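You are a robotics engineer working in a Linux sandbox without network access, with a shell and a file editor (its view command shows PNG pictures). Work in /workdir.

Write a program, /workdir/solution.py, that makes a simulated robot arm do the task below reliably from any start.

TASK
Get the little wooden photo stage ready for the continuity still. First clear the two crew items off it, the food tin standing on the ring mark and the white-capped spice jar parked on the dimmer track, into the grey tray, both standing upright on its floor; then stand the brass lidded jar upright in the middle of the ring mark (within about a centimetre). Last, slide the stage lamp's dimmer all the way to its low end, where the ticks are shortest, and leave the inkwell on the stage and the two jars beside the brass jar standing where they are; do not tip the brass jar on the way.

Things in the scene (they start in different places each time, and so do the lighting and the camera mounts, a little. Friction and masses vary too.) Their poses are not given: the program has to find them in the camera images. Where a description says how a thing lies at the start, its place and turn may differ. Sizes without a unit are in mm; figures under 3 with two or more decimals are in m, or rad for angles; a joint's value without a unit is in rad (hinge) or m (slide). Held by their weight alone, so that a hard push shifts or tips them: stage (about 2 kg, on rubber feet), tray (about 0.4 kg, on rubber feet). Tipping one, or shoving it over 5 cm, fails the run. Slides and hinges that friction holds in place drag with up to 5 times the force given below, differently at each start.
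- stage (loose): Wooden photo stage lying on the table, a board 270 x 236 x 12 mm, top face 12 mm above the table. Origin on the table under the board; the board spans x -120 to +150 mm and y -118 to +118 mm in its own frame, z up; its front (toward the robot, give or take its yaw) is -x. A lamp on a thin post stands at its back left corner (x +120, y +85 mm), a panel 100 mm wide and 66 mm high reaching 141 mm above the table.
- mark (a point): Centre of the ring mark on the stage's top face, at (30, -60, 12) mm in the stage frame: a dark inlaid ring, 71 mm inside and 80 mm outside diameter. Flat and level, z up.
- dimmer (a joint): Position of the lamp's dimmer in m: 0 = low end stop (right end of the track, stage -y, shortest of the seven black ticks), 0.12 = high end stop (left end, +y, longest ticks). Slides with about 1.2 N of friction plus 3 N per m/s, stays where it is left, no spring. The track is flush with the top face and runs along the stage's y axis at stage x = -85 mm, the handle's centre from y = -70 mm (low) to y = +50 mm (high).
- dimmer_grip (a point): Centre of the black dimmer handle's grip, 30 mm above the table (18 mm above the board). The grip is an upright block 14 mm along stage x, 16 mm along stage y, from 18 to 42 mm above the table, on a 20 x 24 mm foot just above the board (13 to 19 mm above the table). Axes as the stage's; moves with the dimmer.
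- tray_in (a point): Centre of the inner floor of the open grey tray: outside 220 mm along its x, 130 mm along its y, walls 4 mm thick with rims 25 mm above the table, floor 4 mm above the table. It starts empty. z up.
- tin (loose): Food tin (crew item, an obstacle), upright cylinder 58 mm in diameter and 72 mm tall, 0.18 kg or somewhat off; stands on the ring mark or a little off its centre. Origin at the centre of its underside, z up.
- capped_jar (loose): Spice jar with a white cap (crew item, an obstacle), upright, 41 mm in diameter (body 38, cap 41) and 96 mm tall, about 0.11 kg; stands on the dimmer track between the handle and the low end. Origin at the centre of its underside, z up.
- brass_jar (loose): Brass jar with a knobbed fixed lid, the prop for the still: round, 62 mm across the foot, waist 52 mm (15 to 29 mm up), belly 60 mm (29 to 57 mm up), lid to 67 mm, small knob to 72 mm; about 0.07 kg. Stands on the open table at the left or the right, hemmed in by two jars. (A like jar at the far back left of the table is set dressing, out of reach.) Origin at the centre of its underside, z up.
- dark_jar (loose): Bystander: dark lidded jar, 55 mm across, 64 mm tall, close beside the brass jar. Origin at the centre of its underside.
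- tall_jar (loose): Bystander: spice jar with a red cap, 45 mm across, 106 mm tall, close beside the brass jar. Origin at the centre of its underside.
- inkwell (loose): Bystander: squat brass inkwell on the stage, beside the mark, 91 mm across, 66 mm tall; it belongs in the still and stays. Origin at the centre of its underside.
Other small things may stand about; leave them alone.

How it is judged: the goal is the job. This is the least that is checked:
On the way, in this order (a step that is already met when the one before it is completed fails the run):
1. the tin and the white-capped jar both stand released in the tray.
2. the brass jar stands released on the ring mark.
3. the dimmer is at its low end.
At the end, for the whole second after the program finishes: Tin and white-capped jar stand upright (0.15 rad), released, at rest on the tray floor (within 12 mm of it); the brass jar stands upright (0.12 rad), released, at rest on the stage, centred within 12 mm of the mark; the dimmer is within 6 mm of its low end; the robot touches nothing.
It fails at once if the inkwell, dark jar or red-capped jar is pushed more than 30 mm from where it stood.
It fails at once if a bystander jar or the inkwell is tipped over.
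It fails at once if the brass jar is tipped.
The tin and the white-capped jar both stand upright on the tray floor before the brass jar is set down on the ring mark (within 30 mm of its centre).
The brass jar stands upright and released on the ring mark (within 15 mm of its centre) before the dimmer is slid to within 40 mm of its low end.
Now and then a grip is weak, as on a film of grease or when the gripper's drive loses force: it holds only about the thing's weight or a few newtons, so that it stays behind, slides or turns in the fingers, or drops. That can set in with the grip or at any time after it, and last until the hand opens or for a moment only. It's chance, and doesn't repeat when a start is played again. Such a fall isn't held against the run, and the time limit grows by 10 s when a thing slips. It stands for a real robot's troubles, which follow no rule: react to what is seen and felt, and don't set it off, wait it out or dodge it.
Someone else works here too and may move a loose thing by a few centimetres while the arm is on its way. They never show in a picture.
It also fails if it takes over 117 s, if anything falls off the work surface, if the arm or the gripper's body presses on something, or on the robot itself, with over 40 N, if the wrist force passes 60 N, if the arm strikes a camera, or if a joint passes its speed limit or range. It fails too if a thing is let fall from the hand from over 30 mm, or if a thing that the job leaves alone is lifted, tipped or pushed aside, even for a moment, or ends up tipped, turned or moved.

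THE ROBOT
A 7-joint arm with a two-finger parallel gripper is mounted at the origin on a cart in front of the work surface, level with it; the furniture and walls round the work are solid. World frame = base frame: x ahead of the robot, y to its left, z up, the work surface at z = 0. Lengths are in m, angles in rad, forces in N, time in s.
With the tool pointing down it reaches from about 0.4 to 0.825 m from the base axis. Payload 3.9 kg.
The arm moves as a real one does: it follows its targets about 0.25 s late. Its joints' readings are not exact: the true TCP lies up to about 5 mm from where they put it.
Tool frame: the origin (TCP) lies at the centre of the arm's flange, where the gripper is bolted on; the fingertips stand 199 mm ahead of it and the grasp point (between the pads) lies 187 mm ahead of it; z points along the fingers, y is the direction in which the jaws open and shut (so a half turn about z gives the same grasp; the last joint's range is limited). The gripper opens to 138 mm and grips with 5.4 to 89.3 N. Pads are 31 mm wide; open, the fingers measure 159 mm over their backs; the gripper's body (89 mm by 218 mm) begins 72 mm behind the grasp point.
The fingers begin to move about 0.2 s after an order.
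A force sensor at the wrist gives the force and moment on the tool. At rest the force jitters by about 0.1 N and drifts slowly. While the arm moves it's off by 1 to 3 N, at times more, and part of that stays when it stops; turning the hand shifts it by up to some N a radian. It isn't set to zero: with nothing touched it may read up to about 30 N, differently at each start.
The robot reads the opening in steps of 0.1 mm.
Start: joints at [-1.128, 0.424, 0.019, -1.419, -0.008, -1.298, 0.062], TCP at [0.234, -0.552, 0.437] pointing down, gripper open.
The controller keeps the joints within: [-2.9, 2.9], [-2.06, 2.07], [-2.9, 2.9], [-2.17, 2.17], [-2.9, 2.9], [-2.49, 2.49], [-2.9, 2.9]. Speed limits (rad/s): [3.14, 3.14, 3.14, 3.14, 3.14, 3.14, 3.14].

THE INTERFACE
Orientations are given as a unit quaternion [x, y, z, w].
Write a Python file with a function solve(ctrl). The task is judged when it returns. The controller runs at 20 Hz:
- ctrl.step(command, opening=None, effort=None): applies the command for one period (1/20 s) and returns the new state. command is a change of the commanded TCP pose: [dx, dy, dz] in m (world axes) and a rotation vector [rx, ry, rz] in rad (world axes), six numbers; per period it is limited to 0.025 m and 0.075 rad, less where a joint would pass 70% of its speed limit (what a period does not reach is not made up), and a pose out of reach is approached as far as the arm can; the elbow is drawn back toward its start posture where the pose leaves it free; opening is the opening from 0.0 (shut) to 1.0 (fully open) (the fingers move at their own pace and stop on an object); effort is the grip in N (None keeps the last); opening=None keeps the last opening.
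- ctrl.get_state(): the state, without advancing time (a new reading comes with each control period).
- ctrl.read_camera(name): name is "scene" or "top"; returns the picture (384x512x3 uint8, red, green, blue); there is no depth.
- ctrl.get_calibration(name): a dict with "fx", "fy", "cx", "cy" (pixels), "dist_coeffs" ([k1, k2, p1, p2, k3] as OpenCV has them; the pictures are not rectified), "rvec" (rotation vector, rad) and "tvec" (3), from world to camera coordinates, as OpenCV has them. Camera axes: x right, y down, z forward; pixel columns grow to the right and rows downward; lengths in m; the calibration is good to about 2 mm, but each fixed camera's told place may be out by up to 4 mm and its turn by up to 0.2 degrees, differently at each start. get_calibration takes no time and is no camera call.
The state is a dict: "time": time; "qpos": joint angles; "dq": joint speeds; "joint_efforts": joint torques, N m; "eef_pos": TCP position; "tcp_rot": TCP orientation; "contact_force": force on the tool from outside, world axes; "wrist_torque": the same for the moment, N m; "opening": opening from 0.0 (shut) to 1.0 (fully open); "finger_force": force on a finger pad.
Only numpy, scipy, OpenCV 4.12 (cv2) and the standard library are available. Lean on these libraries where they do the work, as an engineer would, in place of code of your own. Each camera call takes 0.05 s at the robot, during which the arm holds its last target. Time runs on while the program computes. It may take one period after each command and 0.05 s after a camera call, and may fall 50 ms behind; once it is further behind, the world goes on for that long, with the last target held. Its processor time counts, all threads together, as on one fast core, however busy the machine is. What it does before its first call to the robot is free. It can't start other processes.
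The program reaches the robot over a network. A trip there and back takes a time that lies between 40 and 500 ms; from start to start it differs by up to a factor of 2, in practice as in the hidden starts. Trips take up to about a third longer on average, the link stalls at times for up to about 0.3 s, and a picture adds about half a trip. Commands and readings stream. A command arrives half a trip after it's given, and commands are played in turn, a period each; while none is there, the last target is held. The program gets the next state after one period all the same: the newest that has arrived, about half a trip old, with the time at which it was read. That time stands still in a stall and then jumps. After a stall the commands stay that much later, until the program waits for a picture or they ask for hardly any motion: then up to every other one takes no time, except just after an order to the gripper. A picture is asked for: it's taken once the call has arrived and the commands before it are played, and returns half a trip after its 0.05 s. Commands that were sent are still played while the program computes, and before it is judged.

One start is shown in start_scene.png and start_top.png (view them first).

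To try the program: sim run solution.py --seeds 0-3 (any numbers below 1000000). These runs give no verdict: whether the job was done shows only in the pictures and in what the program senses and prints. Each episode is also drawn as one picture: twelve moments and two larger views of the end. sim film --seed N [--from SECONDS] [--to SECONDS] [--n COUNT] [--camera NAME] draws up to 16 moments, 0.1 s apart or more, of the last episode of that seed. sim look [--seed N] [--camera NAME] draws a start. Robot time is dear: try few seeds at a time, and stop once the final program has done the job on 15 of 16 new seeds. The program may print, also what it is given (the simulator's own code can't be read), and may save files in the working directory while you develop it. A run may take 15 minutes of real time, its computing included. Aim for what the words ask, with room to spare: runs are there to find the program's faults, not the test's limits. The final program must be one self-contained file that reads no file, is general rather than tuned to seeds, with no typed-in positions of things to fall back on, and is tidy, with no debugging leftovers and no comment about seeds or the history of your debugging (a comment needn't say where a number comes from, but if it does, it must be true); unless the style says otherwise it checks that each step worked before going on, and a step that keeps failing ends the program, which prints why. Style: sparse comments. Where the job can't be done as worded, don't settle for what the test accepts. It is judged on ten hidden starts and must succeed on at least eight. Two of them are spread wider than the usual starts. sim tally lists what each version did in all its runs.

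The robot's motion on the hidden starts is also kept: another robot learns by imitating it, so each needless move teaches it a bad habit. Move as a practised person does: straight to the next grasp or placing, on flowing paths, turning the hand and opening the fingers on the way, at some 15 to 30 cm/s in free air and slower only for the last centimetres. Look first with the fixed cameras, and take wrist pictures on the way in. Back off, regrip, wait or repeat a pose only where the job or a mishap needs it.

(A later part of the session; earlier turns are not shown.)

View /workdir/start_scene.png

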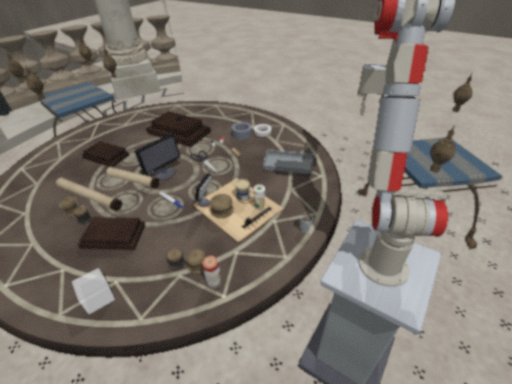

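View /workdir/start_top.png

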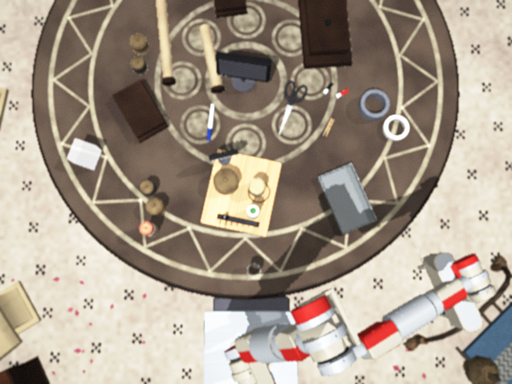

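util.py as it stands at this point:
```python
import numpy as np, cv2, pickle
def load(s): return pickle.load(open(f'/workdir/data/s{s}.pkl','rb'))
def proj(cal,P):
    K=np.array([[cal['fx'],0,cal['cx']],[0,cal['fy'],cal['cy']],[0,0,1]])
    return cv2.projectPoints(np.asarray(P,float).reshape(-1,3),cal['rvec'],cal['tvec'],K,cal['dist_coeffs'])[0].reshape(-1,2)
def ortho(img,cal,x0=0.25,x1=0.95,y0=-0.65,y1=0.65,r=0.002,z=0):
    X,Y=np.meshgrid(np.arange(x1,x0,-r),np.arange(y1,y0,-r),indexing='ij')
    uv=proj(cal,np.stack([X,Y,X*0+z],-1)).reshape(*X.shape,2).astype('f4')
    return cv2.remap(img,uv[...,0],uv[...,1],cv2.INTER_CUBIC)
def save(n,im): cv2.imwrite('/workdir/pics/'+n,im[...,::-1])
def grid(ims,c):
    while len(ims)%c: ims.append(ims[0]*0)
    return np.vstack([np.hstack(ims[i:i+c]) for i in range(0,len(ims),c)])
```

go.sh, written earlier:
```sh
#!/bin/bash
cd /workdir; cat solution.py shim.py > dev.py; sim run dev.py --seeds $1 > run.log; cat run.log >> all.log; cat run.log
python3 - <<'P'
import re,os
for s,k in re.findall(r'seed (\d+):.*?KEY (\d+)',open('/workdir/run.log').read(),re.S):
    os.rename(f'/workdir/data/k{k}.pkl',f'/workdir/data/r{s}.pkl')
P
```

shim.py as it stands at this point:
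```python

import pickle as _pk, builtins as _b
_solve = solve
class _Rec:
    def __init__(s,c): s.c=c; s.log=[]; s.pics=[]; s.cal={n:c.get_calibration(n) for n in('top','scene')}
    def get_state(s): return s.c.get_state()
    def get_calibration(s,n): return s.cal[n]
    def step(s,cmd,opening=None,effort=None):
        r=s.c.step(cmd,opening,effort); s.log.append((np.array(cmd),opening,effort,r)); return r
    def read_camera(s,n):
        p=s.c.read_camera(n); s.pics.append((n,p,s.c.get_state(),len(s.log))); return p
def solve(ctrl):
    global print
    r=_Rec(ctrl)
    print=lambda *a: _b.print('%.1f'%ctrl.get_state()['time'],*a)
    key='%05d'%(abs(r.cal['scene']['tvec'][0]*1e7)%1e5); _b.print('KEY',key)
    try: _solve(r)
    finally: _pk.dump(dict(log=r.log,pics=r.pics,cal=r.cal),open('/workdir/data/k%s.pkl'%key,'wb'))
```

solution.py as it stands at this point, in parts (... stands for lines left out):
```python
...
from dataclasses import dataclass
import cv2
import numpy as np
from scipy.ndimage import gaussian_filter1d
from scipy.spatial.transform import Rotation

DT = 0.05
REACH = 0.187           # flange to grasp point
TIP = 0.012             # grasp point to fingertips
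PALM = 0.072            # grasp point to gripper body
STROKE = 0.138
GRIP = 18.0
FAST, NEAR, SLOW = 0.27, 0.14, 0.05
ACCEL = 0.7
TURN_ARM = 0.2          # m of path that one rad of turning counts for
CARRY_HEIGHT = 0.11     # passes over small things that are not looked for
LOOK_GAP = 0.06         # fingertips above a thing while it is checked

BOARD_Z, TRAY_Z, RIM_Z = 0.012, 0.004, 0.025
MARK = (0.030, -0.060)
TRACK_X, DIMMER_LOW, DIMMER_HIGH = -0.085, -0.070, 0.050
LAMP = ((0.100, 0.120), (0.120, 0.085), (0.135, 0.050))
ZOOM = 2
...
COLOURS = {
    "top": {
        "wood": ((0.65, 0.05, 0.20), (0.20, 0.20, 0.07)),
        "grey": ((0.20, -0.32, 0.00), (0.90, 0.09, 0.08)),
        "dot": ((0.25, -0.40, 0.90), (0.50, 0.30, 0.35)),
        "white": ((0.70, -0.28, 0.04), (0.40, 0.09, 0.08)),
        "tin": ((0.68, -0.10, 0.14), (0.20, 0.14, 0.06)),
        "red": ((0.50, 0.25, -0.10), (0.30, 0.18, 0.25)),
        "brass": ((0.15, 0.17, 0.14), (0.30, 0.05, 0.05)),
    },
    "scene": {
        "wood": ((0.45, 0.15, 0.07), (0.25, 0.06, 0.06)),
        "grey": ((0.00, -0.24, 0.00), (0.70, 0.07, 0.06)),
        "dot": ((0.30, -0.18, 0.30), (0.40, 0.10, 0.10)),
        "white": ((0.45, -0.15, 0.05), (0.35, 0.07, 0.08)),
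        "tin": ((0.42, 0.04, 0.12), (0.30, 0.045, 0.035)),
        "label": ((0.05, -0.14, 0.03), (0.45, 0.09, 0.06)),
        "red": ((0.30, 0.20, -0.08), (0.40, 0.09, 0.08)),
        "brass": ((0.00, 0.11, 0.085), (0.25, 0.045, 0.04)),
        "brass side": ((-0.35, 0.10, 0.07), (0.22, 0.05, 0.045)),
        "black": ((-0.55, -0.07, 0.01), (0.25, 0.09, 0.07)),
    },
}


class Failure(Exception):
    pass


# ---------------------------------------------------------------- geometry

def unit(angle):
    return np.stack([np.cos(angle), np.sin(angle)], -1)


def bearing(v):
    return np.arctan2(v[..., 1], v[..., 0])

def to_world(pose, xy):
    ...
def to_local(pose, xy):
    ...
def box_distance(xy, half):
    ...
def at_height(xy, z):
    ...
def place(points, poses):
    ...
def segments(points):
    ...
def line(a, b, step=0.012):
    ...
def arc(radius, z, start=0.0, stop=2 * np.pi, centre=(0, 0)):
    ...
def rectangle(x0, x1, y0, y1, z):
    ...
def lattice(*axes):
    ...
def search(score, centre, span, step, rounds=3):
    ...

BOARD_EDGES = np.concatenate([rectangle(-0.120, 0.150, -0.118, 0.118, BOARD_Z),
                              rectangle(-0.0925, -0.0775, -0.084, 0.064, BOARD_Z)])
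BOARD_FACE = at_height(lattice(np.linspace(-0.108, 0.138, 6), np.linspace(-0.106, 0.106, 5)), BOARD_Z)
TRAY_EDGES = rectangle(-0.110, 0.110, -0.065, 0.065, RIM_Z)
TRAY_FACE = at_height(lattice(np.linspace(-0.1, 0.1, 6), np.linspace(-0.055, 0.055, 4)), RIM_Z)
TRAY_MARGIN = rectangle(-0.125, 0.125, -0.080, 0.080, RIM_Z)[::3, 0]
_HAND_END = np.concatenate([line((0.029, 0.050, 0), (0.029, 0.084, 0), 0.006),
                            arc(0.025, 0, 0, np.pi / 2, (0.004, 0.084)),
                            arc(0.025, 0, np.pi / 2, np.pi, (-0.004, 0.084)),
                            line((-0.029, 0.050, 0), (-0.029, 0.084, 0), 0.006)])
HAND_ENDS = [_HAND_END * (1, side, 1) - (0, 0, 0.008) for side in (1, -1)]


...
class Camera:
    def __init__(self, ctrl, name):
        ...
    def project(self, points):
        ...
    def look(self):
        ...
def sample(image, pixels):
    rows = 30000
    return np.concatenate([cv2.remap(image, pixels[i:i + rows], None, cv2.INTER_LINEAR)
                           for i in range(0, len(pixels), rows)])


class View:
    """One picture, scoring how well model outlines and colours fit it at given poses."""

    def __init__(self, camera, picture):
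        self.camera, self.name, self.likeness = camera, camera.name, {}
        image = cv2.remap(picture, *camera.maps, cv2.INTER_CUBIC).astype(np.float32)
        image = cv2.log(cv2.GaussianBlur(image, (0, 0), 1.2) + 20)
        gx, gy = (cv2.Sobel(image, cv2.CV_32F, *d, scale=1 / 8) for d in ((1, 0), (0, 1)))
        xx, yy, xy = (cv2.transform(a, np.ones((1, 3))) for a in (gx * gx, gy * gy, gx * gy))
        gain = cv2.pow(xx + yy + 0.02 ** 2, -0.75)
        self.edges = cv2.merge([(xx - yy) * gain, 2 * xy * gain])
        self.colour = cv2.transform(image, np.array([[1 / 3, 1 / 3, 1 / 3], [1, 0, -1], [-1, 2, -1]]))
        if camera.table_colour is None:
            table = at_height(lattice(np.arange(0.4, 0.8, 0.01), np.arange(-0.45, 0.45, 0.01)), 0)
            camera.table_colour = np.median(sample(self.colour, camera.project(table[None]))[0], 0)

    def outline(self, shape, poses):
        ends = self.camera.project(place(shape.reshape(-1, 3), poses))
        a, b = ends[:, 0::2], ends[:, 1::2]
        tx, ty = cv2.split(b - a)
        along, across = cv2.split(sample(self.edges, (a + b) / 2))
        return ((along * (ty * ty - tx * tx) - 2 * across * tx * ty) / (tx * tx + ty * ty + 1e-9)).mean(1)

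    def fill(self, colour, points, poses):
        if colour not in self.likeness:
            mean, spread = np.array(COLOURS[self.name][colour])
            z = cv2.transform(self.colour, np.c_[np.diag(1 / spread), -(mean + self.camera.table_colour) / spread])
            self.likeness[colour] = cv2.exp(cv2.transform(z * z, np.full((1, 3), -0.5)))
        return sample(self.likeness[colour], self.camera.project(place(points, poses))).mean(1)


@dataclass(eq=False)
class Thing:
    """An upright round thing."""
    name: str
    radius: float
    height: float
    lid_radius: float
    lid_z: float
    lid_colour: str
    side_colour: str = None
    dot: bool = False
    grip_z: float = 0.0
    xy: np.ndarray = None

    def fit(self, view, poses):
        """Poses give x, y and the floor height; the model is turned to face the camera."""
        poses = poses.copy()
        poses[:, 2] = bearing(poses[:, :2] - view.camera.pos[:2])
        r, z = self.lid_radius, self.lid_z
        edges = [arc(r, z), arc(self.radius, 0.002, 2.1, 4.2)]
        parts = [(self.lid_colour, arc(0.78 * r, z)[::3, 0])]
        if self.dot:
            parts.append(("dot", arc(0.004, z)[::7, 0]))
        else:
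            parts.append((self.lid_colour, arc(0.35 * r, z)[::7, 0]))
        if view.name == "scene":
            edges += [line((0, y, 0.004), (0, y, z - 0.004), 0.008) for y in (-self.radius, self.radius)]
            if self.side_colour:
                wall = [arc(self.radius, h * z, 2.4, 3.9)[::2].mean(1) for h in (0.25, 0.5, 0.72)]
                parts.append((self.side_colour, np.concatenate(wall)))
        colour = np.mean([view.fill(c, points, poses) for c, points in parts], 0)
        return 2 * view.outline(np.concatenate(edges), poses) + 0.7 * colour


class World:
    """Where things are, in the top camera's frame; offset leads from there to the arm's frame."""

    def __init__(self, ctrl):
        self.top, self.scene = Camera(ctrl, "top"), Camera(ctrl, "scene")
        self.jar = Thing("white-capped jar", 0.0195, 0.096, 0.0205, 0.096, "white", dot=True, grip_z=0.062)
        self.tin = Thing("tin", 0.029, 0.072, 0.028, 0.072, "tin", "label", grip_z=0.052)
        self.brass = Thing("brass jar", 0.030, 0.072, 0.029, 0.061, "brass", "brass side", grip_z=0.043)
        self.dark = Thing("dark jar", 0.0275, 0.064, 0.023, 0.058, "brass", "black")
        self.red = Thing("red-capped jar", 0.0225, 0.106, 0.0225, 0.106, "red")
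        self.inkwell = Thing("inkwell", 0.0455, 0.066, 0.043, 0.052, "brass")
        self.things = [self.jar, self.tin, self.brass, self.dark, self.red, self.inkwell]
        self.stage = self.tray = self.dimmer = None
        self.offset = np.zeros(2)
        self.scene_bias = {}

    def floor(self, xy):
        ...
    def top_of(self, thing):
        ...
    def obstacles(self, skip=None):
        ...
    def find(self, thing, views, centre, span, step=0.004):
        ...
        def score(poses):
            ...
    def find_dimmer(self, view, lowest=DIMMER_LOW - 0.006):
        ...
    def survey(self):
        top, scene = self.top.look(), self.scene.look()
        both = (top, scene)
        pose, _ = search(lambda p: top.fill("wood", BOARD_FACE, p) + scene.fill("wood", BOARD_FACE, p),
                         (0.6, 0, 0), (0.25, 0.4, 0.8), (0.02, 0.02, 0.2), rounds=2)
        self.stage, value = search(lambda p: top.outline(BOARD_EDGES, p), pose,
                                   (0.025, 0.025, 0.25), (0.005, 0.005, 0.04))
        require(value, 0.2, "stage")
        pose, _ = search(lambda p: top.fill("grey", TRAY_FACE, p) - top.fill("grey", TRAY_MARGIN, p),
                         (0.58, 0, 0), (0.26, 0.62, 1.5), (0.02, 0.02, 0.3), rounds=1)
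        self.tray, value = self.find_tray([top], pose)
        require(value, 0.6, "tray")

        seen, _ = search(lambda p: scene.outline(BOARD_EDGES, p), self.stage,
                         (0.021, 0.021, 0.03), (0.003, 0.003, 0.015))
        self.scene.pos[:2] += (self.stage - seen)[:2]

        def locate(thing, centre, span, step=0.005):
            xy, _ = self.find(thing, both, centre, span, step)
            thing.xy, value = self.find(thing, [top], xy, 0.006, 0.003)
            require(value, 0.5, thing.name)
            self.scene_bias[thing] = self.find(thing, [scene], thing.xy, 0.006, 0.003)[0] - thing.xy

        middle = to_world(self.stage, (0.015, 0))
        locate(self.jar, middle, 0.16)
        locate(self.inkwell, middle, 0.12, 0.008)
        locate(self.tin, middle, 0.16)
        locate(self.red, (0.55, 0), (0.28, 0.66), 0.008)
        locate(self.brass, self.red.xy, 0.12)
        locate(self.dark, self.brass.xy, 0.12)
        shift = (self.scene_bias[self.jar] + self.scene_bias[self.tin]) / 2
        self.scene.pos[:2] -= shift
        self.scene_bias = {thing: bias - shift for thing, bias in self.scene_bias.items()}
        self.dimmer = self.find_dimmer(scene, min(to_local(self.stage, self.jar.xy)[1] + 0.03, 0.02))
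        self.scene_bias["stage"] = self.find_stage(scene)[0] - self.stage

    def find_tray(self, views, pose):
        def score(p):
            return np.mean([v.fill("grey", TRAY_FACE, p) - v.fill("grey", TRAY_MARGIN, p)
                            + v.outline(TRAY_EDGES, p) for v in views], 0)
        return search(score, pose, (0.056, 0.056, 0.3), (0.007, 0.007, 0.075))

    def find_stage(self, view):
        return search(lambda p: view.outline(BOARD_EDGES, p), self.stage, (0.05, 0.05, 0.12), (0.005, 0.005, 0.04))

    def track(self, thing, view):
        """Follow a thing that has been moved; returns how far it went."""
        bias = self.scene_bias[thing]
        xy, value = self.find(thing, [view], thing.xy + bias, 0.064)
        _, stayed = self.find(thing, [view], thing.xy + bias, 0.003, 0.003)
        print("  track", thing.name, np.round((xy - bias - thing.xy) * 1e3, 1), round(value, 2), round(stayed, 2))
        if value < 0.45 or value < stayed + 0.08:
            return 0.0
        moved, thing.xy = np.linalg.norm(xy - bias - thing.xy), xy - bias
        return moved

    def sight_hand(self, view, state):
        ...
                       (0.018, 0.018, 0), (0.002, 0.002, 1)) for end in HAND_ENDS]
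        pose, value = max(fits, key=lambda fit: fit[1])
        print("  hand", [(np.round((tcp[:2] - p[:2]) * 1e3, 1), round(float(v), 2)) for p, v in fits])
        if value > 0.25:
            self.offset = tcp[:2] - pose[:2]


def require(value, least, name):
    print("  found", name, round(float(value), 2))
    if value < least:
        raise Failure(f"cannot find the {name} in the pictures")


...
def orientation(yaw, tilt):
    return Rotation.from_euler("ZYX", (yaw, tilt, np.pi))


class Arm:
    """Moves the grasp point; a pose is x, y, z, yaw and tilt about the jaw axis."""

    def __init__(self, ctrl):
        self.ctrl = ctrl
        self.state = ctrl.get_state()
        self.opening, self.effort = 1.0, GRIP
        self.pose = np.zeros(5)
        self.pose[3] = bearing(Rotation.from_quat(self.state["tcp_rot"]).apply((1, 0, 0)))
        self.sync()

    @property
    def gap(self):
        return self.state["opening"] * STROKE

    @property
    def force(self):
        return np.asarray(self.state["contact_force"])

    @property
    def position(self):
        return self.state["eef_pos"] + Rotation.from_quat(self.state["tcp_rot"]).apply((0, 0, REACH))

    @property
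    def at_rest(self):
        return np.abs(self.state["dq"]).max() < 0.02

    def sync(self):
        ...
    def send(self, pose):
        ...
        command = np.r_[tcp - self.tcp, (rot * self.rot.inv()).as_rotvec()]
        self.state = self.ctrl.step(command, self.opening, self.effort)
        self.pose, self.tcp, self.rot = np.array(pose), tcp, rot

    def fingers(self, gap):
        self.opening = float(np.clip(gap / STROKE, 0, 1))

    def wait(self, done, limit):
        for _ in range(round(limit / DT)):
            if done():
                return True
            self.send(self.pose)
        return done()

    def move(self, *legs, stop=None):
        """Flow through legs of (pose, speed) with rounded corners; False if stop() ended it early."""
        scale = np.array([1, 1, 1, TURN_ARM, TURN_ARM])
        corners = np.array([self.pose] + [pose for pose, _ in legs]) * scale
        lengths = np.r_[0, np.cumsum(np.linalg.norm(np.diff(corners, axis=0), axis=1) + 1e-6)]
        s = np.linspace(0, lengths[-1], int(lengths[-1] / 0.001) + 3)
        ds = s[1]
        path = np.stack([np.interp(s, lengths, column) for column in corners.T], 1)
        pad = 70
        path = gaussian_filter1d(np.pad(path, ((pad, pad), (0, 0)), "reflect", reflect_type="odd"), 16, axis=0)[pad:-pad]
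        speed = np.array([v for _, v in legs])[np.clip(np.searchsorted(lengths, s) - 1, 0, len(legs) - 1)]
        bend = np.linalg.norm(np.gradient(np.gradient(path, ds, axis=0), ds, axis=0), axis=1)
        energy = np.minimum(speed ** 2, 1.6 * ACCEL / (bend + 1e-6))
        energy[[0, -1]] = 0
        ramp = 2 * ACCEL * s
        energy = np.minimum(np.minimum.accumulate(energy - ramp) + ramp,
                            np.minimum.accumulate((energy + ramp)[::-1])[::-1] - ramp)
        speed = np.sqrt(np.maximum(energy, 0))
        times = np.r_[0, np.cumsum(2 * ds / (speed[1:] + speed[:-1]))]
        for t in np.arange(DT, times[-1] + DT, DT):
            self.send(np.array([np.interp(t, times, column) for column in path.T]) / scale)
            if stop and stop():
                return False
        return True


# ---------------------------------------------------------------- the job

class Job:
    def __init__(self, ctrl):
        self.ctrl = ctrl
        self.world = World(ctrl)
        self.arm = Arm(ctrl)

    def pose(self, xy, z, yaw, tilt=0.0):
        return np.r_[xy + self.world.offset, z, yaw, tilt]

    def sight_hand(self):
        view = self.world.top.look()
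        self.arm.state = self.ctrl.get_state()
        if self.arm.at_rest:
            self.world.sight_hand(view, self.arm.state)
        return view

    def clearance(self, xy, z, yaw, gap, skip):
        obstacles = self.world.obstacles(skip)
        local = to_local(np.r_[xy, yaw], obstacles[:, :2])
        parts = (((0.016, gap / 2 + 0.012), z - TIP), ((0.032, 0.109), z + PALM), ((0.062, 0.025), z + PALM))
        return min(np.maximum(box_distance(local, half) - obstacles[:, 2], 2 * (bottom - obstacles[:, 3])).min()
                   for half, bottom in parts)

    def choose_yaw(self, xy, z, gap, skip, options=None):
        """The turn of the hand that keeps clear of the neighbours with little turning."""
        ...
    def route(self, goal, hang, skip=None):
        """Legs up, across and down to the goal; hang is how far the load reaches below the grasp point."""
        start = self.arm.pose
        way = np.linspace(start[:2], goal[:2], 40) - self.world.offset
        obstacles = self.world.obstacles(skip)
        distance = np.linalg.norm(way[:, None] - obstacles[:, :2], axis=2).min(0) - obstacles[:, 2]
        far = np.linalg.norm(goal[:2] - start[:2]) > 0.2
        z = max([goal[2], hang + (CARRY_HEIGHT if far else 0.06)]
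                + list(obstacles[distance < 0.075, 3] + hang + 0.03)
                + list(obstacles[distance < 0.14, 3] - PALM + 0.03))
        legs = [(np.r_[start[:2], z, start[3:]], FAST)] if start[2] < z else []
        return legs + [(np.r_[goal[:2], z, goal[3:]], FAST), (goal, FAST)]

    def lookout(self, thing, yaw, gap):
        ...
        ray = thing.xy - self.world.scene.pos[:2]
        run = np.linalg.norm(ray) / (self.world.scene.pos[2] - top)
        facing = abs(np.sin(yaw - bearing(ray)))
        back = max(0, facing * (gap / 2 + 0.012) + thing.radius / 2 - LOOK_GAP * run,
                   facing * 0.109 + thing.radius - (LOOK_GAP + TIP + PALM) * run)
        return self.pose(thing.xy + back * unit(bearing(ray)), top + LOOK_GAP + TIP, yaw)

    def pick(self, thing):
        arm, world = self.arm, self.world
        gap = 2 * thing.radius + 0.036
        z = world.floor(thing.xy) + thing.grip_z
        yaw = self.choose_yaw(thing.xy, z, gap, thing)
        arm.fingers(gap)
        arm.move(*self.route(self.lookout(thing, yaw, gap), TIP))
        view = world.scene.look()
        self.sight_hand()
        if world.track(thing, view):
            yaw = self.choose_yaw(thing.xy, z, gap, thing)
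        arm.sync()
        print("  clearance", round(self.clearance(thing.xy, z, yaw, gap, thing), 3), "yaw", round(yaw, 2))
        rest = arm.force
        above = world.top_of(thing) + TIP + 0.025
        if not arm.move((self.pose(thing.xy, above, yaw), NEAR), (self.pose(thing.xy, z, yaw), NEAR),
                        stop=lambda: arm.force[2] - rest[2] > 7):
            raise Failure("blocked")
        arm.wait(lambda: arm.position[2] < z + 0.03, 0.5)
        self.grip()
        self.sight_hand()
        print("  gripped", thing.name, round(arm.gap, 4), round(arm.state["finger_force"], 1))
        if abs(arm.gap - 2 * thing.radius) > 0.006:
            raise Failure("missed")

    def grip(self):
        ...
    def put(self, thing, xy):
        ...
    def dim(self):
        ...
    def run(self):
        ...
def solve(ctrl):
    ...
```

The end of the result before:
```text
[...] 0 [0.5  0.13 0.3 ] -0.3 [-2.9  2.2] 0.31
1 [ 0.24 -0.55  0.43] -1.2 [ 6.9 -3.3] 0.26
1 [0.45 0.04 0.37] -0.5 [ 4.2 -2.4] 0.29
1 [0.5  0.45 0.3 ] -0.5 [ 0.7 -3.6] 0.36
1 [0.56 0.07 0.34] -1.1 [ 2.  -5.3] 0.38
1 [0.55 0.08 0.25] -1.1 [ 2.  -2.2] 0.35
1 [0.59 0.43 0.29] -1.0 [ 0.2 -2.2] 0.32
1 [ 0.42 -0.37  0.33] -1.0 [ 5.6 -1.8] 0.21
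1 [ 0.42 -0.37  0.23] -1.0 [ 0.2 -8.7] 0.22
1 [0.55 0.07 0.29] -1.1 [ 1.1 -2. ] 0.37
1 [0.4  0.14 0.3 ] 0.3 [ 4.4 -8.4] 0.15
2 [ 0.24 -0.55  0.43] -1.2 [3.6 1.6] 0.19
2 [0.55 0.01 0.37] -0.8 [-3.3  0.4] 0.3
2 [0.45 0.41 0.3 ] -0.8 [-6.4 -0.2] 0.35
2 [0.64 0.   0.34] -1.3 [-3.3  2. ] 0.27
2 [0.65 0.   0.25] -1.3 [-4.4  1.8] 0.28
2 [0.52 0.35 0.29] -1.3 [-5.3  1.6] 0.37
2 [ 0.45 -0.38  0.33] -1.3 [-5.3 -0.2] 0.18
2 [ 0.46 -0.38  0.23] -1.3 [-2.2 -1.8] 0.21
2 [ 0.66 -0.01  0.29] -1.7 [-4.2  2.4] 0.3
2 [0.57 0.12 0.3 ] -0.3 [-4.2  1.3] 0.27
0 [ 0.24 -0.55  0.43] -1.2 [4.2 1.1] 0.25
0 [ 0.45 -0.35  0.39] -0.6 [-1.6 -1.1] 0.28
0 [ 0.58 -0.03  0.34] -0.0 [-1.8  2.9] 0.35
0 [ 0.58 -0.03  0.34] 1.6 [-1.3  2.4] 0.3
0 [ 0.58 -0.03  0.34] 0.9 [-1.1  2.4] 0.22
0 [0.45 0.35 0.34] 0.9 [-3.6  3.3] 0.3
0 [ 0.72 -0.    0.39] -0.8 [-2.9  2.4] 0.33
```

```bash
cd /workdir; python3 - <<'E'
from util import *
ims=[]
for s in(2,3,16):
    d=load(s)
    for c in((.345,.155),(.295,-.02)):
      for n in('top','scene'):
        u=proj(d[n+'_cal'],[*c,.04])[0]; k=7;h=28
        im=cv2.resize(cv2.getRectSubPix(d[n][0],(2*h,2*h),tuple(map(float,u))),None,fx=k,fy=k,interpolation=cv2.INTER_CUBIC)
        for z in(0,.05,.1): cv2.circle(im,tuple(((proj(d[n+'_cal'],[*c,z])[0]-u+h)*k).astype(int)),3,(0,255,0),-1)
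        ims.append(im)
save('z.png',grid(ims,4))
E
```

View /workdir/pics/z.png

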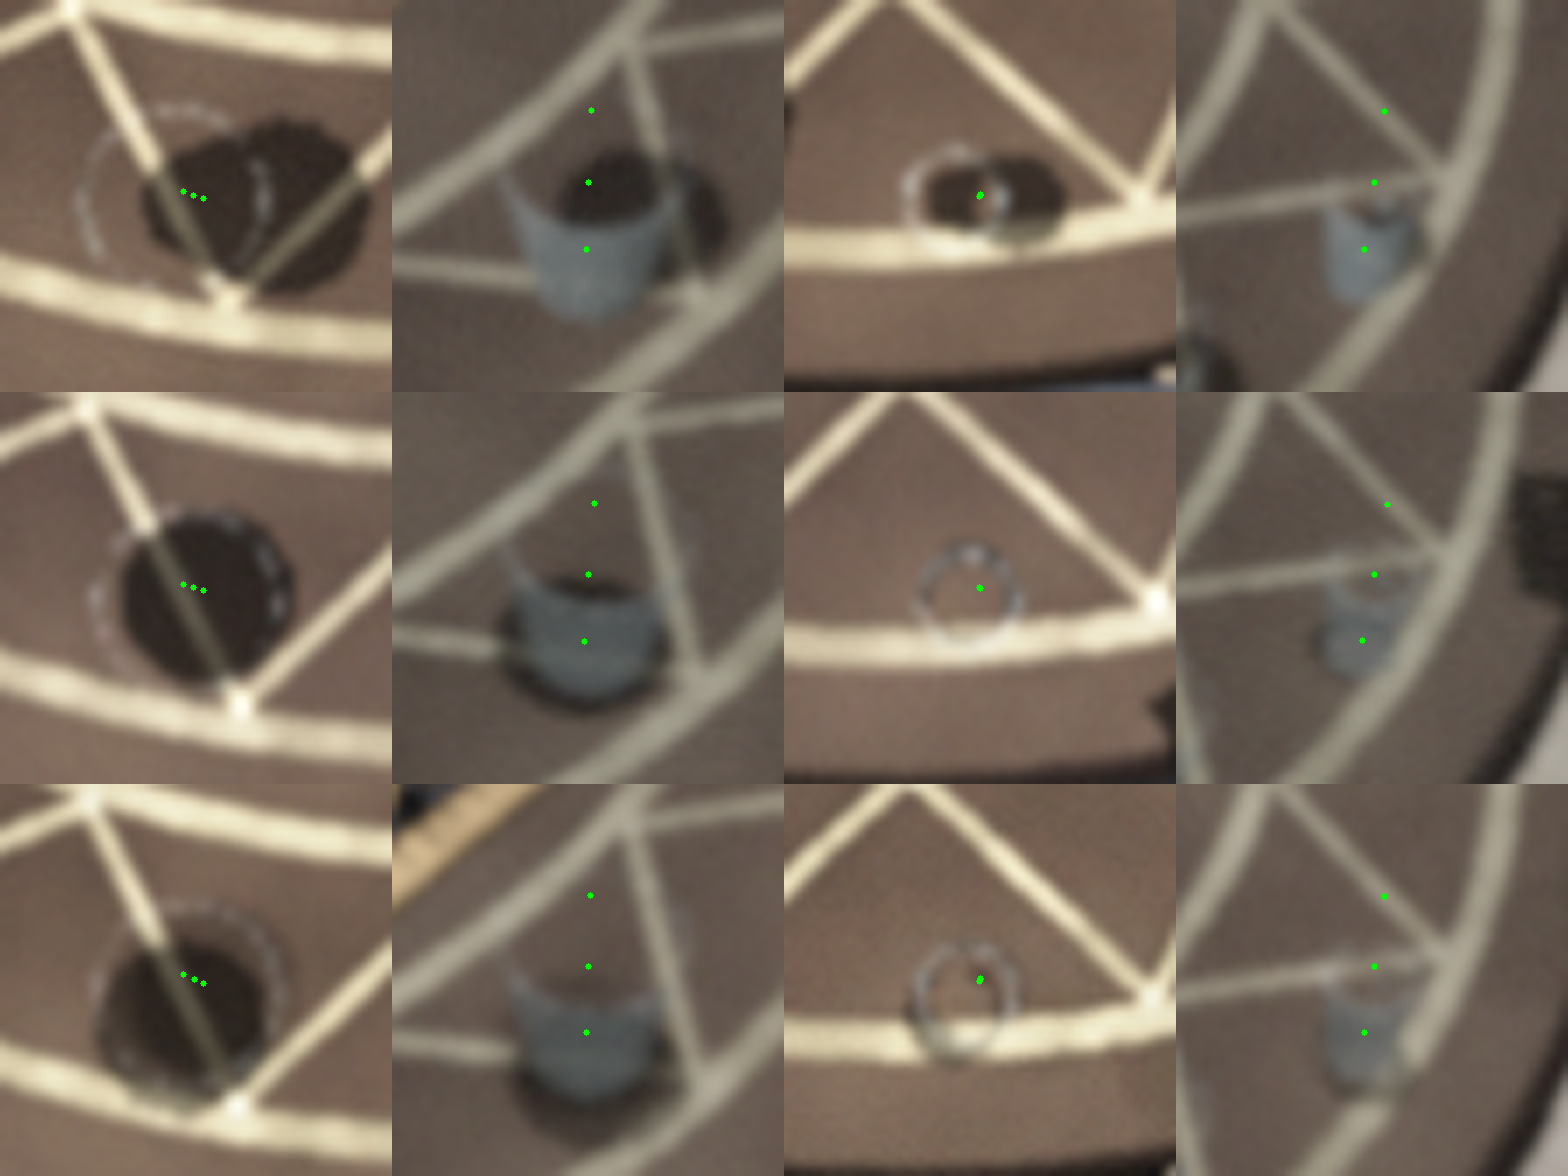

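```bash
cd /workdir; python3 - <<'E'
s=open('solution.py').read()
def rep(a,b):
    global s
    assert a in s,a
    s=s.replace(a,b)
def between(a,b,new):
    global s
    i=s.index(a); j=s.index(b,i); s=s[:i]+new+s[j:]
rep("GRIP = 18.0","GRIP = 16.0"); rep("CARRY_HEIGHT = 0.11 ","CARRY_HEIGHT = 0.095")
rep('''class Failure(Exception):
    pass
''','''class Failure(Exception):
    """The job cannot go on."""


class Mishap(Exception):
    """A step went wrong and may be tried again."""
''')
between("_HAND_END =","\n\n# ------",'''_HAND_END = np.concatenate([line((0.029, 0.055, 0), (0.029, 0.086, 0), 0.006),
                            arc(0.025, 0, 0, np.pi / 2, (0.004, 0.086)),
                            arc(0.025, 0, np.pi / 2, np.pi, (-0.004, 0.086)),
                            line((-0.029, 0.055, 0), (-0.029, 0.086, 0), 0.006)])
HAND_EDGES = np.concatenate([_HAND_END, _HAND_END * (1, -1, 1)]) - (0, 0, 0.005)
''')
rep("        self.offset = np.zeros(2)\n","        self.sightings = []\n")
rep("offset leads from","offset() leads from")
rep('self.scene_bias["stage"] = self.find_stage(scene)[0] - self.stage','''self.scene_bias["stage"] = self.find_stage(scene)[0] - self.stage
        self.scene_bias["tray"] = self.find_tray([scene], self.tray)[0] - self.tray
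        return top''')
between("    def track(self","def require",'''    def bias(self, key, view):
        return self.scene_bias[key] if view.name == "scene" else 0 * self.scene_bias[key]

    def follow_support(self, name, view):
        """Notice that the stage or the tray has been moved, along with what stands on it."""
        old = getattr(self, name)
        start = old + self.bias(name, view)
        if name == "stage":
            (pose, value), least, level = self.find_stage(view), 0.14, BOARD_Z
        else:
            (pose, value), least, level = self.find_tray([view], start), 0.45, TRAY_Z
        change = pose - start
        print("  support", name, np.round(change * 1e3, 1), round(float(value), 2))
        if value < least or (np.linalg.norm(change[:2]) < 0.005 and abs(change[2]) < 0.04):
            return
        for thing in self.things:
            if thing.xy is not None and self.floor(thing.xy) == level:
                thing.xy = to_world(old + change, to_local(old, thing.xy))
        setattr(self, name, old + change)

    def follow(self, thing, view, least=0.42):
        """Check a thing's place and update it if it has been moved; False if it is not seen."""
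        bias = self.bias(thing, view)
        xy, value = self.find(thing, [view], thing.xy + bias, 0.064)
        _, stayed = self.find(thing, [view], thing.xy + bias, 0.003, 0.003)
        print("  track", view.name, thing.name, np.round((xy - bias - thing.xy) * 1e3, 1), round(float(value), 2), round(float(stayed), 2))
        if value >= least and (view.name == "top" or value > stayed + 0.06):
            thing.xy = xy - bias
        return value >= least

    def hidden_from_above(self, thing, tcp):
        spot, hand, elbow, step = self.top.project([(*thing.xy, 0.07), tcp, (*tcp[:2] / 3, 0.65), (thing.xy[0] + 0.01, thing.xy[1], 0.07)])
        nearest = np.linalg.norm(np.linspace(hand, elbow, 20) - spot, axis=1).min()
        return 0.01 * nearest / np.linalg.norm(step - spot) < 0.18

    def sight_hand(self, view, state):
        """Note how far the gripper's body is seen from where the joints put it."""
        if np.abs(state["dq"]).max() > 0.04:
            return
        tcp = state["eef_pos"]
        yaw = bearing(Rotation.from_quat(state["tcp_rot"]).apply((1, 0, 0)))
        pose, value = search(lambda p: view.outline(HAND_EDGES, p + (0, 0, 0, tcp[2])), (*tcp[:2], yaw),
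                             (0.018, 0.018, 0), (0.002, 0.002, 1))
        print("  hand", np.round((tcp[:2] - pose[:2]) * 1e3, 1), round(float(value), 2))
        if value > 0.14:
            self.sightings.append((*tcp[:2], *(tcp[:2] - pose[:2]), (value - 0.12) ** 2))

    def offset(self, xy):
        seen = np.array([(0, 0, 0, 0, 1e-4)] + self.sightings)
        weight = seen[:, 4] / (1 + (np.linalg.norm(seen[:, :2] - xy, axis=1) / 0.12) ** 2) ** 1.5
        return np.average(seen[:, 2:4], axis=0, weights=weight)


''')
rep('''    @property
    def at_rest(self):
        return np.abs(self.state["dq"]).max() < 0.02
''','''    @property
    def at_rest(self):
        return np.abs(self.state["dq"]).max() < 0.03
''')
rep('''    def wait(self, done, limit):''','''    def hold(self, seconds):
        for _ in range(round(seconds / DT)):
            self.send(self.pose)

    def wait(self, done, limit):''')
rep('''stop=None):
        """Flow through legs of (pose, speed) with rounded corners; False if stop() ended it early."""''','''gap=None, stop=None):
        """Flow through legs of (pose, speed), setting the gap once well under way; False if stop() ended it."""''')
rep('''            self.send(np.array([np.interp(t, times, column) for column in path.T]) / scale)
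''','''            if gap is not None and np.interp(t, times, s) >= min(lengths[1] + 0.02, 0.15, lengths[-1]):
                self.fingers(gap)
            self.send(np.array([np.interp(t, times, column) for column in path.T]) / scale)
''')
between("class Job:","    def clearance",'''class Job:
    def __init__(self, ctrl):
        self.ctrl = ctrl
        self.world = World(ctrl)
        self.arm = Arm(ctrl)
        self.home = self.arm.pose.copy()
        self.synced = False
        self.dimmed = False

    def pose(self, xy, z, yaw, tilt=0.0):
        return np.r_[xy + self.world.offset(xy), z, yaw, tilt]

    def look_from_above(self):
        view = self.world.top.look()
        self.arm.state = self.ctrl.get_state()
        self.world.sight_hand(view, self.arm.state)
        return view

''')
rep(" - self.world.offset\n","\n")
between("    def pick(self","def solve",'''    def plan_grasp(self, thing):
        z = self.world.floor(thing.xy) + thing.grip_z
        for spare in (0.036, 0.026, 0.016):
            gap = 2 * thing.radius + spare
            yaw = self.choose_yaw(thing.xy, z, gap, thing)
            if self.clearance(thing.xy, z, yaw, gap, thing) > 0.008:
                break
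        return z, yaw, gap

    def check_before_grasp(self, thing):
        world = self.world
        view = world.scene.look()
        if not self.synced:
            self.arm.state = self.ctrl.get_state()
            self.arm.wait(lambda: np.abs(self.arm.state["dq"]).max() < 0.1, 0.5)
            self.look_from_above()
            self.arm.wait(lambda: self.arm.at_rest, 0.5)
            self.arm.sync()
            self.synced = True
        if world.floor(thing.xy) == BOARD_Z:
            world.follow_support("stage", view)
        if not world.follow(thing, view):
            self.search_for(thing)
            return False
        for other in world.things:
            if other is not thing and other.xy is not None and np.linalg.norm(other.xy - thing.xy) < 0.12:
                world.follow(other, view, least=0.8)
        return True

    def descend(self, xy, z, yaw, top, gap):
        """Lower the open hand round something whose top is at the given height."""
        arm = self.arm
        rest = arm.force
        legs = [(self.pose(xy, top + TIP + 0.025, yaw), FAST), (self.pose(xy, z + 0.012, yaw), NEAR),
                (self.pose(xy, z, yaw), 1.5 * SLOW)]
        if np.linalg.norm(legs[0][0][:2] - arm.pose[:2]) > 0.045 or abs(yaw - arm.pose[3]) > 0.3:
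            legs.insert(0, (np.r_[legs[0][0][:2], arm.pose[2], yaw, 0], FAST))
        arm.fingers(gap)
        if not arm.move(*legs, stop=lambda: arm.force[2] - rest[2] > 8):
            arm.move((np.r_[arm.pose[:2], top + LOOK_GAP, arm.pose[3:]], FAST))
            raise Mishap("the fingers met something on the way down")
        arm.hold(0.2)

    def grip(self, width, look=False):
        """Close on something of the given width, meanwhile taking a picture from above if asked."""
        arm = self.arm
        arm.fingers(0)
        arm.hold(3 * DT)
        view = self.look_from_above() if look else None
        arm.wait(lambda: arm.state["finger_force"] > 0.6 * GRIP or arm.gap < 0.003, 1.0)
        print("  gripped", round(arm.gap, 4), round(arm.state["finger_force"], 1))
        return view, -0.008 < arm.gap - width < 0.005

    def release(self, gap):
        arm = self.arm
        closed = arm.gap
        arm.fingers(gap)
        if not arm.wait(lambda: arm.gap > min(closed + 0.002, gap - 0.002), 2.0):
            raise Failure("the gripper does not open")

    def pick(self, thing):
        """Returns where the thing's axis lies from the grasp point, along the pads."""
        arm, world = self.arm, self.world
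        z, yaw, gap = self.plan_grasp(thing)
        arm.move(*self.route(self.lookout(thing, yaw, gap), TIP), gap=gap)
        if not self.check_before_grasp(thing):
            z, yaw, gap = self.plan_grasp(thing)
            arm.move(*self.route(self.lookout(thing, yaw, gap), TIP), gap=gap)
        z, yaw, gap = self.plan_grasp(thing)
        print("  clearance", round(self.clearance(thing.xy, z, yaw, gap, thing), 3), "yaw", round(yaw, 2))
        self.descend(thing.xy, z, yaw, world.top_of(thing), gap)
        view, held = self.grip(2 * thing.radius, look=True)
        self.review(view, [t for t in (world.jar, world.tin) if t is not thing and self.in_place(t)])
        if not held or self.next_thing() not in (thing, None):
            self.release(gap)
            if not held:
                self.search_for(thing)
            raise Mishap(f"the {thing.name} was not taken" if not held else "an item is no longer standing in the tray")
        return (self.pose(thing.xy, z, yaw)[:2] - arm.position[:2]) @ unit(yaw)

    def destination(self, thing):
        world = self.world
        if thing is world.brass:
            return to_world(world.stage, MARK)
        other = world.tin if thing is world.jar else world.jar
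        if other.xy is not None and self.in_place(other):
            spots = to_world(world.tray, np.c_[np.linspace(-0.06, 0.06, 25), np.zeros(25)])
            return spots[np.abs(np.linalg.norm(spots - other.xy, axis=1) - 0.094).argmin()]
        spots = to_world(world.tray, [(-0.047, 0), (0.047, 0)])
        return spots[np.linalg.norm(spots - world.stage[:2], axis=1).argmax()]

    def put(self, thing, along):
        arm, world = self.arm, self.world
        gap = 2 * thing.radius + 0.024
        xy = self.destination(thing)
        z = world.floor(xy) + thing.grip_z
        yaw = self.choose_yaw(xy, z, gap, thing)
        thing.xy = None

        def lost():
            return arm.gap < 2 * thing.radius - 0.010

        def goal(height):
            return self.pose(xy - along * unit(yaw), height, yaw)

        def check_held():
            if lost():
                self.search_for(thing)
                raise Mishap(f"the {thing.name} slipped out of the fingers")

        arm.move(*self.route(goal(z + 0.045), thing.grip_z), stop=lost)
        check_held()
        view = world.scene.look()
        support = "stage" if thing is world.brass else "tray"
        local = to_local(getattr(world, support), xy)
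        world.follow_support(support, view)
        xy = to_world(getattr(world, support), local)
        if thing is world.brass and not self.dimmed:
            world.dimmer = world.find_dimmer(view)
        arm.state = self.ctrl.get_state()
        check_held()
        rest = arm.force

        def landed():
            return arm.force[2] - rest[2] > 3.5 or lost()

        across = np.linalg.norm(goal(z)[:2] - arm.pose[:2]) > 0.008
        arm.move(*[(goal(z + 0.045), NEAR)] * int(across), (goal(z + 0.015), NEAR), (goal(z - 0.002), SLOW), stop=landed)
        if not arm.wait(landed, 0.75):
            arm.move((goal(z - 0.008), 0.008), stop=landed)
        print("  put", thing.name, np.round(arm.force - rest, 1), round(arm.position[2] - z, 4), round(arm.pose[2] - z, 4), round(along, 4))
        check_held()
        self.release(gap)
        thing.xy = xy

    def review(self, view, things):
        """Check from above that things stand where they are thought to; forget those that do not."""
        for thing in things:
            if not self.world.hidden_from_above(thing, self.arm.state["eef_pos"]) and not self.world.follow(thing, view):
                thing.xy = None

    def search_for(self, thing):
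        arm, world = self.arm, self.world
        thing.xy = None
        print("  searching for", thing.name)
        raised = np.r_[arm.pose[:2], max(arm.pose[2], 0.2), arm.pose[3:]]
        arm.move((raised, FAST))
        for stand_back in (False, True):
            if stand_back:
                arm.move(*self.route(self.home, TIP))
            arm.hold(0.5)
            for view in (world.top.look(), world.scene.look()):
                xy, value = world.find(thing, [view], (0.56, 0), (0.28, 0.66), 0.006)
                print("   ", view.name, xy.round(3), value)
                if value > 0.8:
                    thing.xy = xy - world.bias(thing, view)
                    return
        raise Failure(f"cannot find the {thing.name} standing anywhere")

    def dim(self):
        arm, world = self.arm, self.world
        z, gap = 0.035, 0.056

        def at(y):
            return to_world(world.stage, (TRACK_X, y))

        def position():
            xy = arm.position[:2]
            return to_local(world.stage, xy - world.offset(xy))[1]

        yaw = self.choose_yaw(at(world.dimmer), z, gap, "dimmer", [world.stage[2]])
        arm.move(*self.route(self.pose(at(world.dimmer), 0.095, yaw), TIP), gap=gap)
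        view = self.look_from_above()
        world.follow_support("stage", view)
        world.follow(world.brass, view, least=0.7)
        print("  brass off", np.round((to_local(world.stage, world.brass.xy) - MARK) * 1e3, 1))
        if not self.in_place(world.brass):
            raise Mishap("the brass jar is off the mark")
        yaw = self.choose_yaw(at(world.dimmer), z, gap, "dimmer", [world.stage[2]])
        self.descend(at(world.dimmer), z, yaw, 0.042, gap)
        _, held = self.grip(0.016)
        if held:
            arm.move((self.pose(at(DIMMER_LOW + 0.015), z, yaw), NEAR), (self.pose(at(DIMMER_LOW - 0.005), z, yaw), 0.6 * SLOW))
            arm.wait(lambda: position() < DIMMER_LOW + 0.001, 0.8)
            world.dimmer = position()
            print("  dimmer at", round(world.dimmer, 4))
        self.release(0.040)
        arm.move((arm.pose + (0, 0, 0.1, 0, 0), FAST))
        if not held or world.dimmer > DIMMER_LOW + 0.004:
            world.dimmer = world.find_dimmer(world.scene.look())
            raise Mishap("the dimmer did not reach its low end")
        self.dimmed = True

    def in_place(self, thing):
        world = self.world
        if thing.xy is None:
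            return False
        if thing is world.brass:
            return np.linalg.norm(to_local(world.stage, thing.xy) - MARK) < 0.008
        return box_distance(to_local(world.tray, thing.xy), np.array((0.109, 0.064)) - thing.radius) == 0

    def next_thing(self):
        return next((t for t in (self.world.jar, self.world.tin, self.world.brass) if not self.in_place(t)), None)

    def run(self):
        world = self.world
        world.sight_hand(world.survey(), self.arm.state)
        mishaps = {}
        while self.next_thing() or not self.dimmed:
            thing = self.next_thing()
            try:
                if thing is None:
                    self.dim()
                elif thing.xy is None:
                    self.search_for(thing)
                else:
                    self.put(thing, self.pick(thing))
            except Mishap as why:
                print("Trying again:", why)
                mishaps[thing] = mishaps.get(thing, 0) + 1
                if mishaps[thing] > 3:
                    raise Failure(why)


''')
open('solution.py','w').write(s)
s=open('shim.py').read()
s=s.replace("    try: _solve(r)\n",'''    try:
        job=Job(r)
        try: job.run()
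        except Failure as e: print('STOPPED',e)
        print('END')
        r.read_camera('scene'); r.read_camera('top')
        a=job.arm; w=job.world
        a.move((np.r_[a.pose[:2],.2,a.pose[3:]],.3),(np.r_[a.pose[0]-.08,a.pose[1]+(.27 if w.tray[1]<0 else -.27),.22,a.pose[3:]],.4)); a.hold(.3)
        v=w.top.look(); st,_=w.find_stage(v); w.stage=st
        for t in w.things[:3]:
            if t.xy is not None:
                xy,val=w.find(t,[v],t.xy,.04); print('CHECK',t.name,np.round((to_local(st,xy)-MARK if t is w.brass else to_local(w.tray,xy))*1e3,1),round(float(val),2))
        print('CHECK dimmer',round(w.find_dimmer(w.scene.look()),3))
''')
open('shim.py','w').write(s)
E
./go.sh 2-5
```

```text
seed 2: ran (45.2 s, 0.81 s of it while the program computed)
  peaks (forces smoothed over 0.04 s; joint_speed as a share of its limit): {'wrist_N': 16.07, 'joint_speed': 0.29}; upsets: ['tray was moved 19 mm at 8.7 s']
  printed:
    KEY 63692
    0.8   found stage 0.39
    0.8   found tray 1.3
    0.8   found white-capped jar 1.3
    0.8   found inkwell 1.22
    0.9   found tin 1.2
    1.0   found red-capped jar 1.13
    1.0   found brass jar 1.24
    1.0   found dark jar 1.3
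    1.1   hand [0.9 0.9] 0.21
    4.7   hand [-4.2  0.9] 0.33
    4.8   support stage [0.6 0.  0. ] 0.25
    4.8   track scene white-capped jar [-0.4 -0.4] 1.07 1.07
    4.8   track scene tin [0. 0.] 0.82 0.82
    4.8   clearance 0.031 yaw -0.82
    6.5   hand [-4.7  0.9] 0.35
    6.7   gripped 0.0395 16.0
    9.8   support tray [  7.    0.  -16.7] 0.71
    11.1   put white-capped jar [ 0.4 -0.1  4.3] 0.0001 -0.002 0.0003
    14.5   support stage [ 0.6 -0.6  0. ] 0.3
    14.6   track scene tin [0. 0.] 0.87 0.87
    14.6   clearance 0.03 yaw -1.26
    16.2   hand [-4.9  1.8] 0.3
    16.3   gripped 0.0572 16.0
    16.3   track top white-capped jar [ 2.2 -0.4] 1.13 1.13
    19.4   support tray [ 0.8 -1.6 -8.3] 0.88
    20.7   put tin [-0.5 -0.2  6.8] 0.0003 -0.002 -0.0003
    25.1   track scene brass jar [-2.7  0.9] 0.75 0.75
    25.2   track scene dark jar [-0.4  1.8] 0.93 0.93
    25.2   track scene red-capped jar [-20.4  59.6] 0.35 0.34
    25.2   clearance 0.018 yaw -1.26
    26.9   hand [-3.3 -1.3] 0.23
    27.0   gripped 0.0566 15.9
    27.0   track top white-capped jar [0. 0.] 1.15 1.15
    27.0   track top tin [0.4 2.2] 1.08 1.08
    30.4   support stage [ 0.  -1.1  0. ] 0.3
    31.7   put brass jar [-0.3  0.5  5.5] 0.0007 -0.002 0.0021
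    35.0   support stage [-0.6 -0.6  0. ] 0.28
    35.0   track top brass jar [-0.4 -4.4] 1.05 1.05
    35.0   brass off [ 0.9 -4.4]
    36.6   gripped 0.0159 15.7
    38.6   dimmer at -0.0694
    40.1 END
    43.3 CHECK white-capped jar [-45.1   1.2] 1.14
    43.4 CHECK tin [48.8  1.9] 1.07
    43.4 CHECK brass jar [ 0.9 -3.8] 1.05
    43.8 CHECK dimmer -0.067
seed 3: ran (47.55 s, 1.27 s of it while the program computed)
  peaks (forces smoothed over 0.04 s; joint_speed as a share of its limit): {'wrist_N': 20.42, 'joint_speed': 0.39}; upsets: ['tray was moved 25 mm at 8.5 s']
  printed:
    KEY 70033
    0.8   found stage 0.4
    0.8   found tray 1.14
    0.8   found white-capped jar 1.22
    0.8   found inkwell 1.34
    0.9   found tin 1.03
    1.0   found red-capped jar 1.03
    1.0   found brass jar 1.07
    1.0   found dark jar 1.31
    1.1   hand [2. 6.] 0.25
    4.4   hand [0.4 4.7] 0.31
    4.4   support stage [-0.6  0.6 -4.4] 0.26
    4.4   track scene white-capped jar [-0.4 -0.9] 0.56 0.57
    4.4   track scene tin [ 1.8 -1.8] 1.01 1.01
    4.4   clearance 0.031 yaw -0.12
    6.3   hand [-0.4  4.2] 0.33
    6.3   gripped 0.0399 16.0
    10.1   support tray [-10.1  22.6  16.7] 0.65
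    12.7   put white-capped jar [-0.2 -0.   3.2] -0.0058 -0.008 -0.0007
    17.0   support stage [0.  0.6 4.4] 0.27
    17.0   track scene tin [1.3 2.7] 0.42 0.42
    17.0   track scene inkwell [-1.3  0.4] 1.09 1.09
    17.0   clearance 0.034 yaw 1.1
    18.7   hand [-0.9  6.4] 0.26
    18.7   gripped 0.0572 16.0
    18.7   track top white-capped jar [ 4.4 -2.7] 1.18 1.19
    22.8   support tray [-2.3 -0.8  0. ] 0.74
    24.0   put tin [-0.3  0.4  5.1] 0.0002 -0.002 -0.0001
    28.4   track scene brass jar [0.9 4.9] 0.5 0.5
    28.4   track scene dark jar [ 42.2 -29.3] 0.46 0.42
    28.4   track scene red-capped jar [-10.2  25.8] 0.35 0.28
    28.4   clearance 0.018 yaw 1.71
    30.1   hand [2.2 6.2] 0.39
    30.1   gripped 0.0568 16.3
    30.1   track top white-capped jar [0. 0.] 1.24 1.24
    30.1   track top tin [1.8 3.1] 1.2 1.2
    33.1   support stage [ 0.  -0.6 -4.4] 0.29
    34.3   put brass jar [-0.2  0.3  5. ] 0.0009 -0.002 -0.0007
    37.4   support stage [0.6 0.  4.4] 0.28
    37.4   track top brass jar [ 0.4 -1.8] 1.18 1.18
    37.4   brass off [ 0.3 -1.8]
    39.0   gripped 0.0159 16.0
    41.4   dimmer at -0.067
    42.6 END
    45.7 CHECK white-capped jar [-42.   -0.7] 1.22
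    45.7 CHECK tin [49.6  3.4] 1.21
    45.7 CHECK brass jar [-1.1 -2.3] 1.26
    46.1 CHECK dimmer -0.06
seed 4: ran (45.02 s, 1.23 s of it while the program computed)
  peaks (forces smoothed over 0.04 s; joint_speed as a share of its limit): {'wrist_N': 23.38, 'joint_speed': 0.34}
  printed:
    KEY 72478
    0.9   found stage 0.42
    0.9   found tray 1.22
    1.0   found white-capped jar 1.2
    1.0   found inkwell 1.36
    1.0   found tin 1.1
    1.1   found red-capped jar 1.27
    1.1   found brass jar 1.16
    1.1   found dark jar 1.42
    1.2   hand [10.  -1.6] 0.36
    5.0   hand [5.3 1.1] 0.13
    5.0   support stage [0.  1.1 4.4] 0.25
    5.0   track scene white-capped jar [-1.3  3.1] 0.58 0.58
    5.0   track scene inkwell [-1.3 -0.9] 1.1 1.1
    5.0   clearance 0.031 yaw -2.04
    7.0   hand [5.8 2. ] 0.13
    7.0   gripped 0.04 16.0
    9.9   support tray [ 2.3  0.  25. ] 0.81
    11.1   put white-capped jar [0.4 0.3 6.4] 0.0017 -0.002 -0.0003
    14.6   support stage [-0.6 -0.6  0. ] 0.26
    14.6   track scene tin [2.2 0.4] 0.66 0.66
    14.6   track scene inkwell [-0.9  0. ] 0.96 0.96
    14.6   clearance 0.032 yaw -1.69
    16.5   gripped 0.0572 16.0
    16.5   track top white-capped jar [ 7.1 -2.2] 1.22 1.22
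    20.0   support tray [2.3 0.8 8.3] 0.89
    21.2   put tin [-0.1  0.2  4.3] 0.0003 -0.002 -0.0002
    25.2   track scene brass jar [-0.4  1.3] 0.58 0.58
    25.2   track scene dark jar [ 0.4 -0.4] 0.86 0.86
    25.2   track scene red-capped jar [1.3 1.3] 0.83 0.83
    25.2   clearance 0.018 yaw -2.3
    27.0   hand [6.2 3.3] 0.29
    27.0   gripped 0.0566 16.8
    27.0   track top white-capped jar [ 0.  -0.4] 1.28 1.28
    27.0   track top tin [ 3.6 -1.3] 1.24 1.24
    29.6   support stage [0.6 0.  8.9] 0.27
    30.9   put brass jar [-1.6  0.   7.1] 0.0004 -0.002 -0.0009
    34.6   support stage [-0.6 -1.1  4.4] 0.24
    34.6   track top brass jar [2.2 0.9] 1.23 1.23
    34.6   brass off [1.9 1.5]
    36.2   gripped 0.0159 16.0
    38.2   dimmer at -0.0699
    39.6 END
    43.1 CHECK white-capped jar [-39.5   1.3] 1.27
    43.1 CHECK tin [58.7  0.6] 1.21
    43.1 CHECK brass jar [1.9 1.5] 1.26
    43.5 CHECK dimmer -0.068
seed 5: ran (47.54 s, 1.07 s of it while the program computed)
  peaks (forces smoothed over 0.04 s; joint_speed as a share of its limit): {'wrist_N': 20.59, 'joint_speed': 0.29}
  printed:
    KEY 48168
    1.0   found stage 0.4
    1.0   found tray 1.24
    1.1   found white-capped jar 1.2
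    1.1   found inkwell 1.28
    1.1   found tin 1.0
    1.2   found red-capped jar 1.11
    1.2   found brass jar 1.02
    1.2   found dark jar 1.39
    1.3   hand [ 4.2 -1.3] 0.34
    5.0   hand [3.8 3.6] 0.29
    5.0   support stage [-1.1 -0.6  8.9] 0.23
    5.0   track scene white-capped jar [-2.2  2.2] 0.73 0.73
    5.0   track scene tin [ 0. -0.] 1.09 1.09
    5.0   clearance 0.031 yaw -0.65
    6.9   hand [2.2 0.9] 0.33
    7.0   gripped 0.0393 16.0
    10.4   support tray [0.8 0.  8.3] 1.01
    11.7   put white-capped jar [0.4 0.5 3.8] 0.0002 -0.002 0.0007
    15.6   support stage [-1.1 -0.   8.9] 0.28
    15.6   track scene tin [ 1.8 -3.6] 0.94 0.94
    15.6   track scene inkwell [-0.4 -6.7] 0.88 0.88
    15.6   clearance 0.038 yaw -1.78
    17.4   gripped 0.0572 16.0
    17.4   track top white-capped jar [-0.4 -3.1] 1.25 1.25
    20.8   support tray [ -8.6   7.8 -33.3] 0.78
    22.2   put tin [-0.6  0.4  5.2] 0.0002 -0.002 0.0005
    27.3   track scene brass jar [ 0.4 -0.4] 0.59 0.59
    27.3   track scene dark jar [-2.7 -0.4] 0.78 0.78
    27.3   track scene red-capped jar [-2.7 -2.7] 0.79 0.79
    27.3   clearance 0.018 yaw -0.91
    29.1   hand [-1.8  4. ] 0.43
    29.2   gripped 0.0561 15.9
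    29.2   track top white-capped jar [ 9.8 -6.7] 1.3 1.23
    29.2   track top tin [-3.1 -0.4] 1.06 1.06
    32.9   support stage [-0.6 -0.  17.8] 0.27
    34.1   put brass jar [-0.2  1.3  5. ] 0.0004 -0.002 -0.0042
    37.2   support stage [ 0.  -0.6 -4.4] 0.27
    37.2   track top brass jar [-2.7  6.7] 1.01 0.98
    37.2   brass off [-3.7  6.2]
    38.9   gripped 0.0159 16.0
    41.0   dimmer at -0.0693
    42.3 END
    45.6 CHECK white-capped jar [60.4 -0.6] 1.3
    45.6 CHECK tin [-46.9  -2.5] 1.07
    45.6 CHECK brass jar [-0.1  0.4] 1.17
    46.1 CHECK dimmer -0.068
seed 2 drawn, picture: /workdir/pics/film_30_2.png
seed 3 drawn, picture: /workdir/pics/film_30_3.png
seed 4 drawn, picture: /workdir/pics/film_30_4.png
seed 5 drawn, picture: /workdir/pics/film_30_5.png
4 run
```

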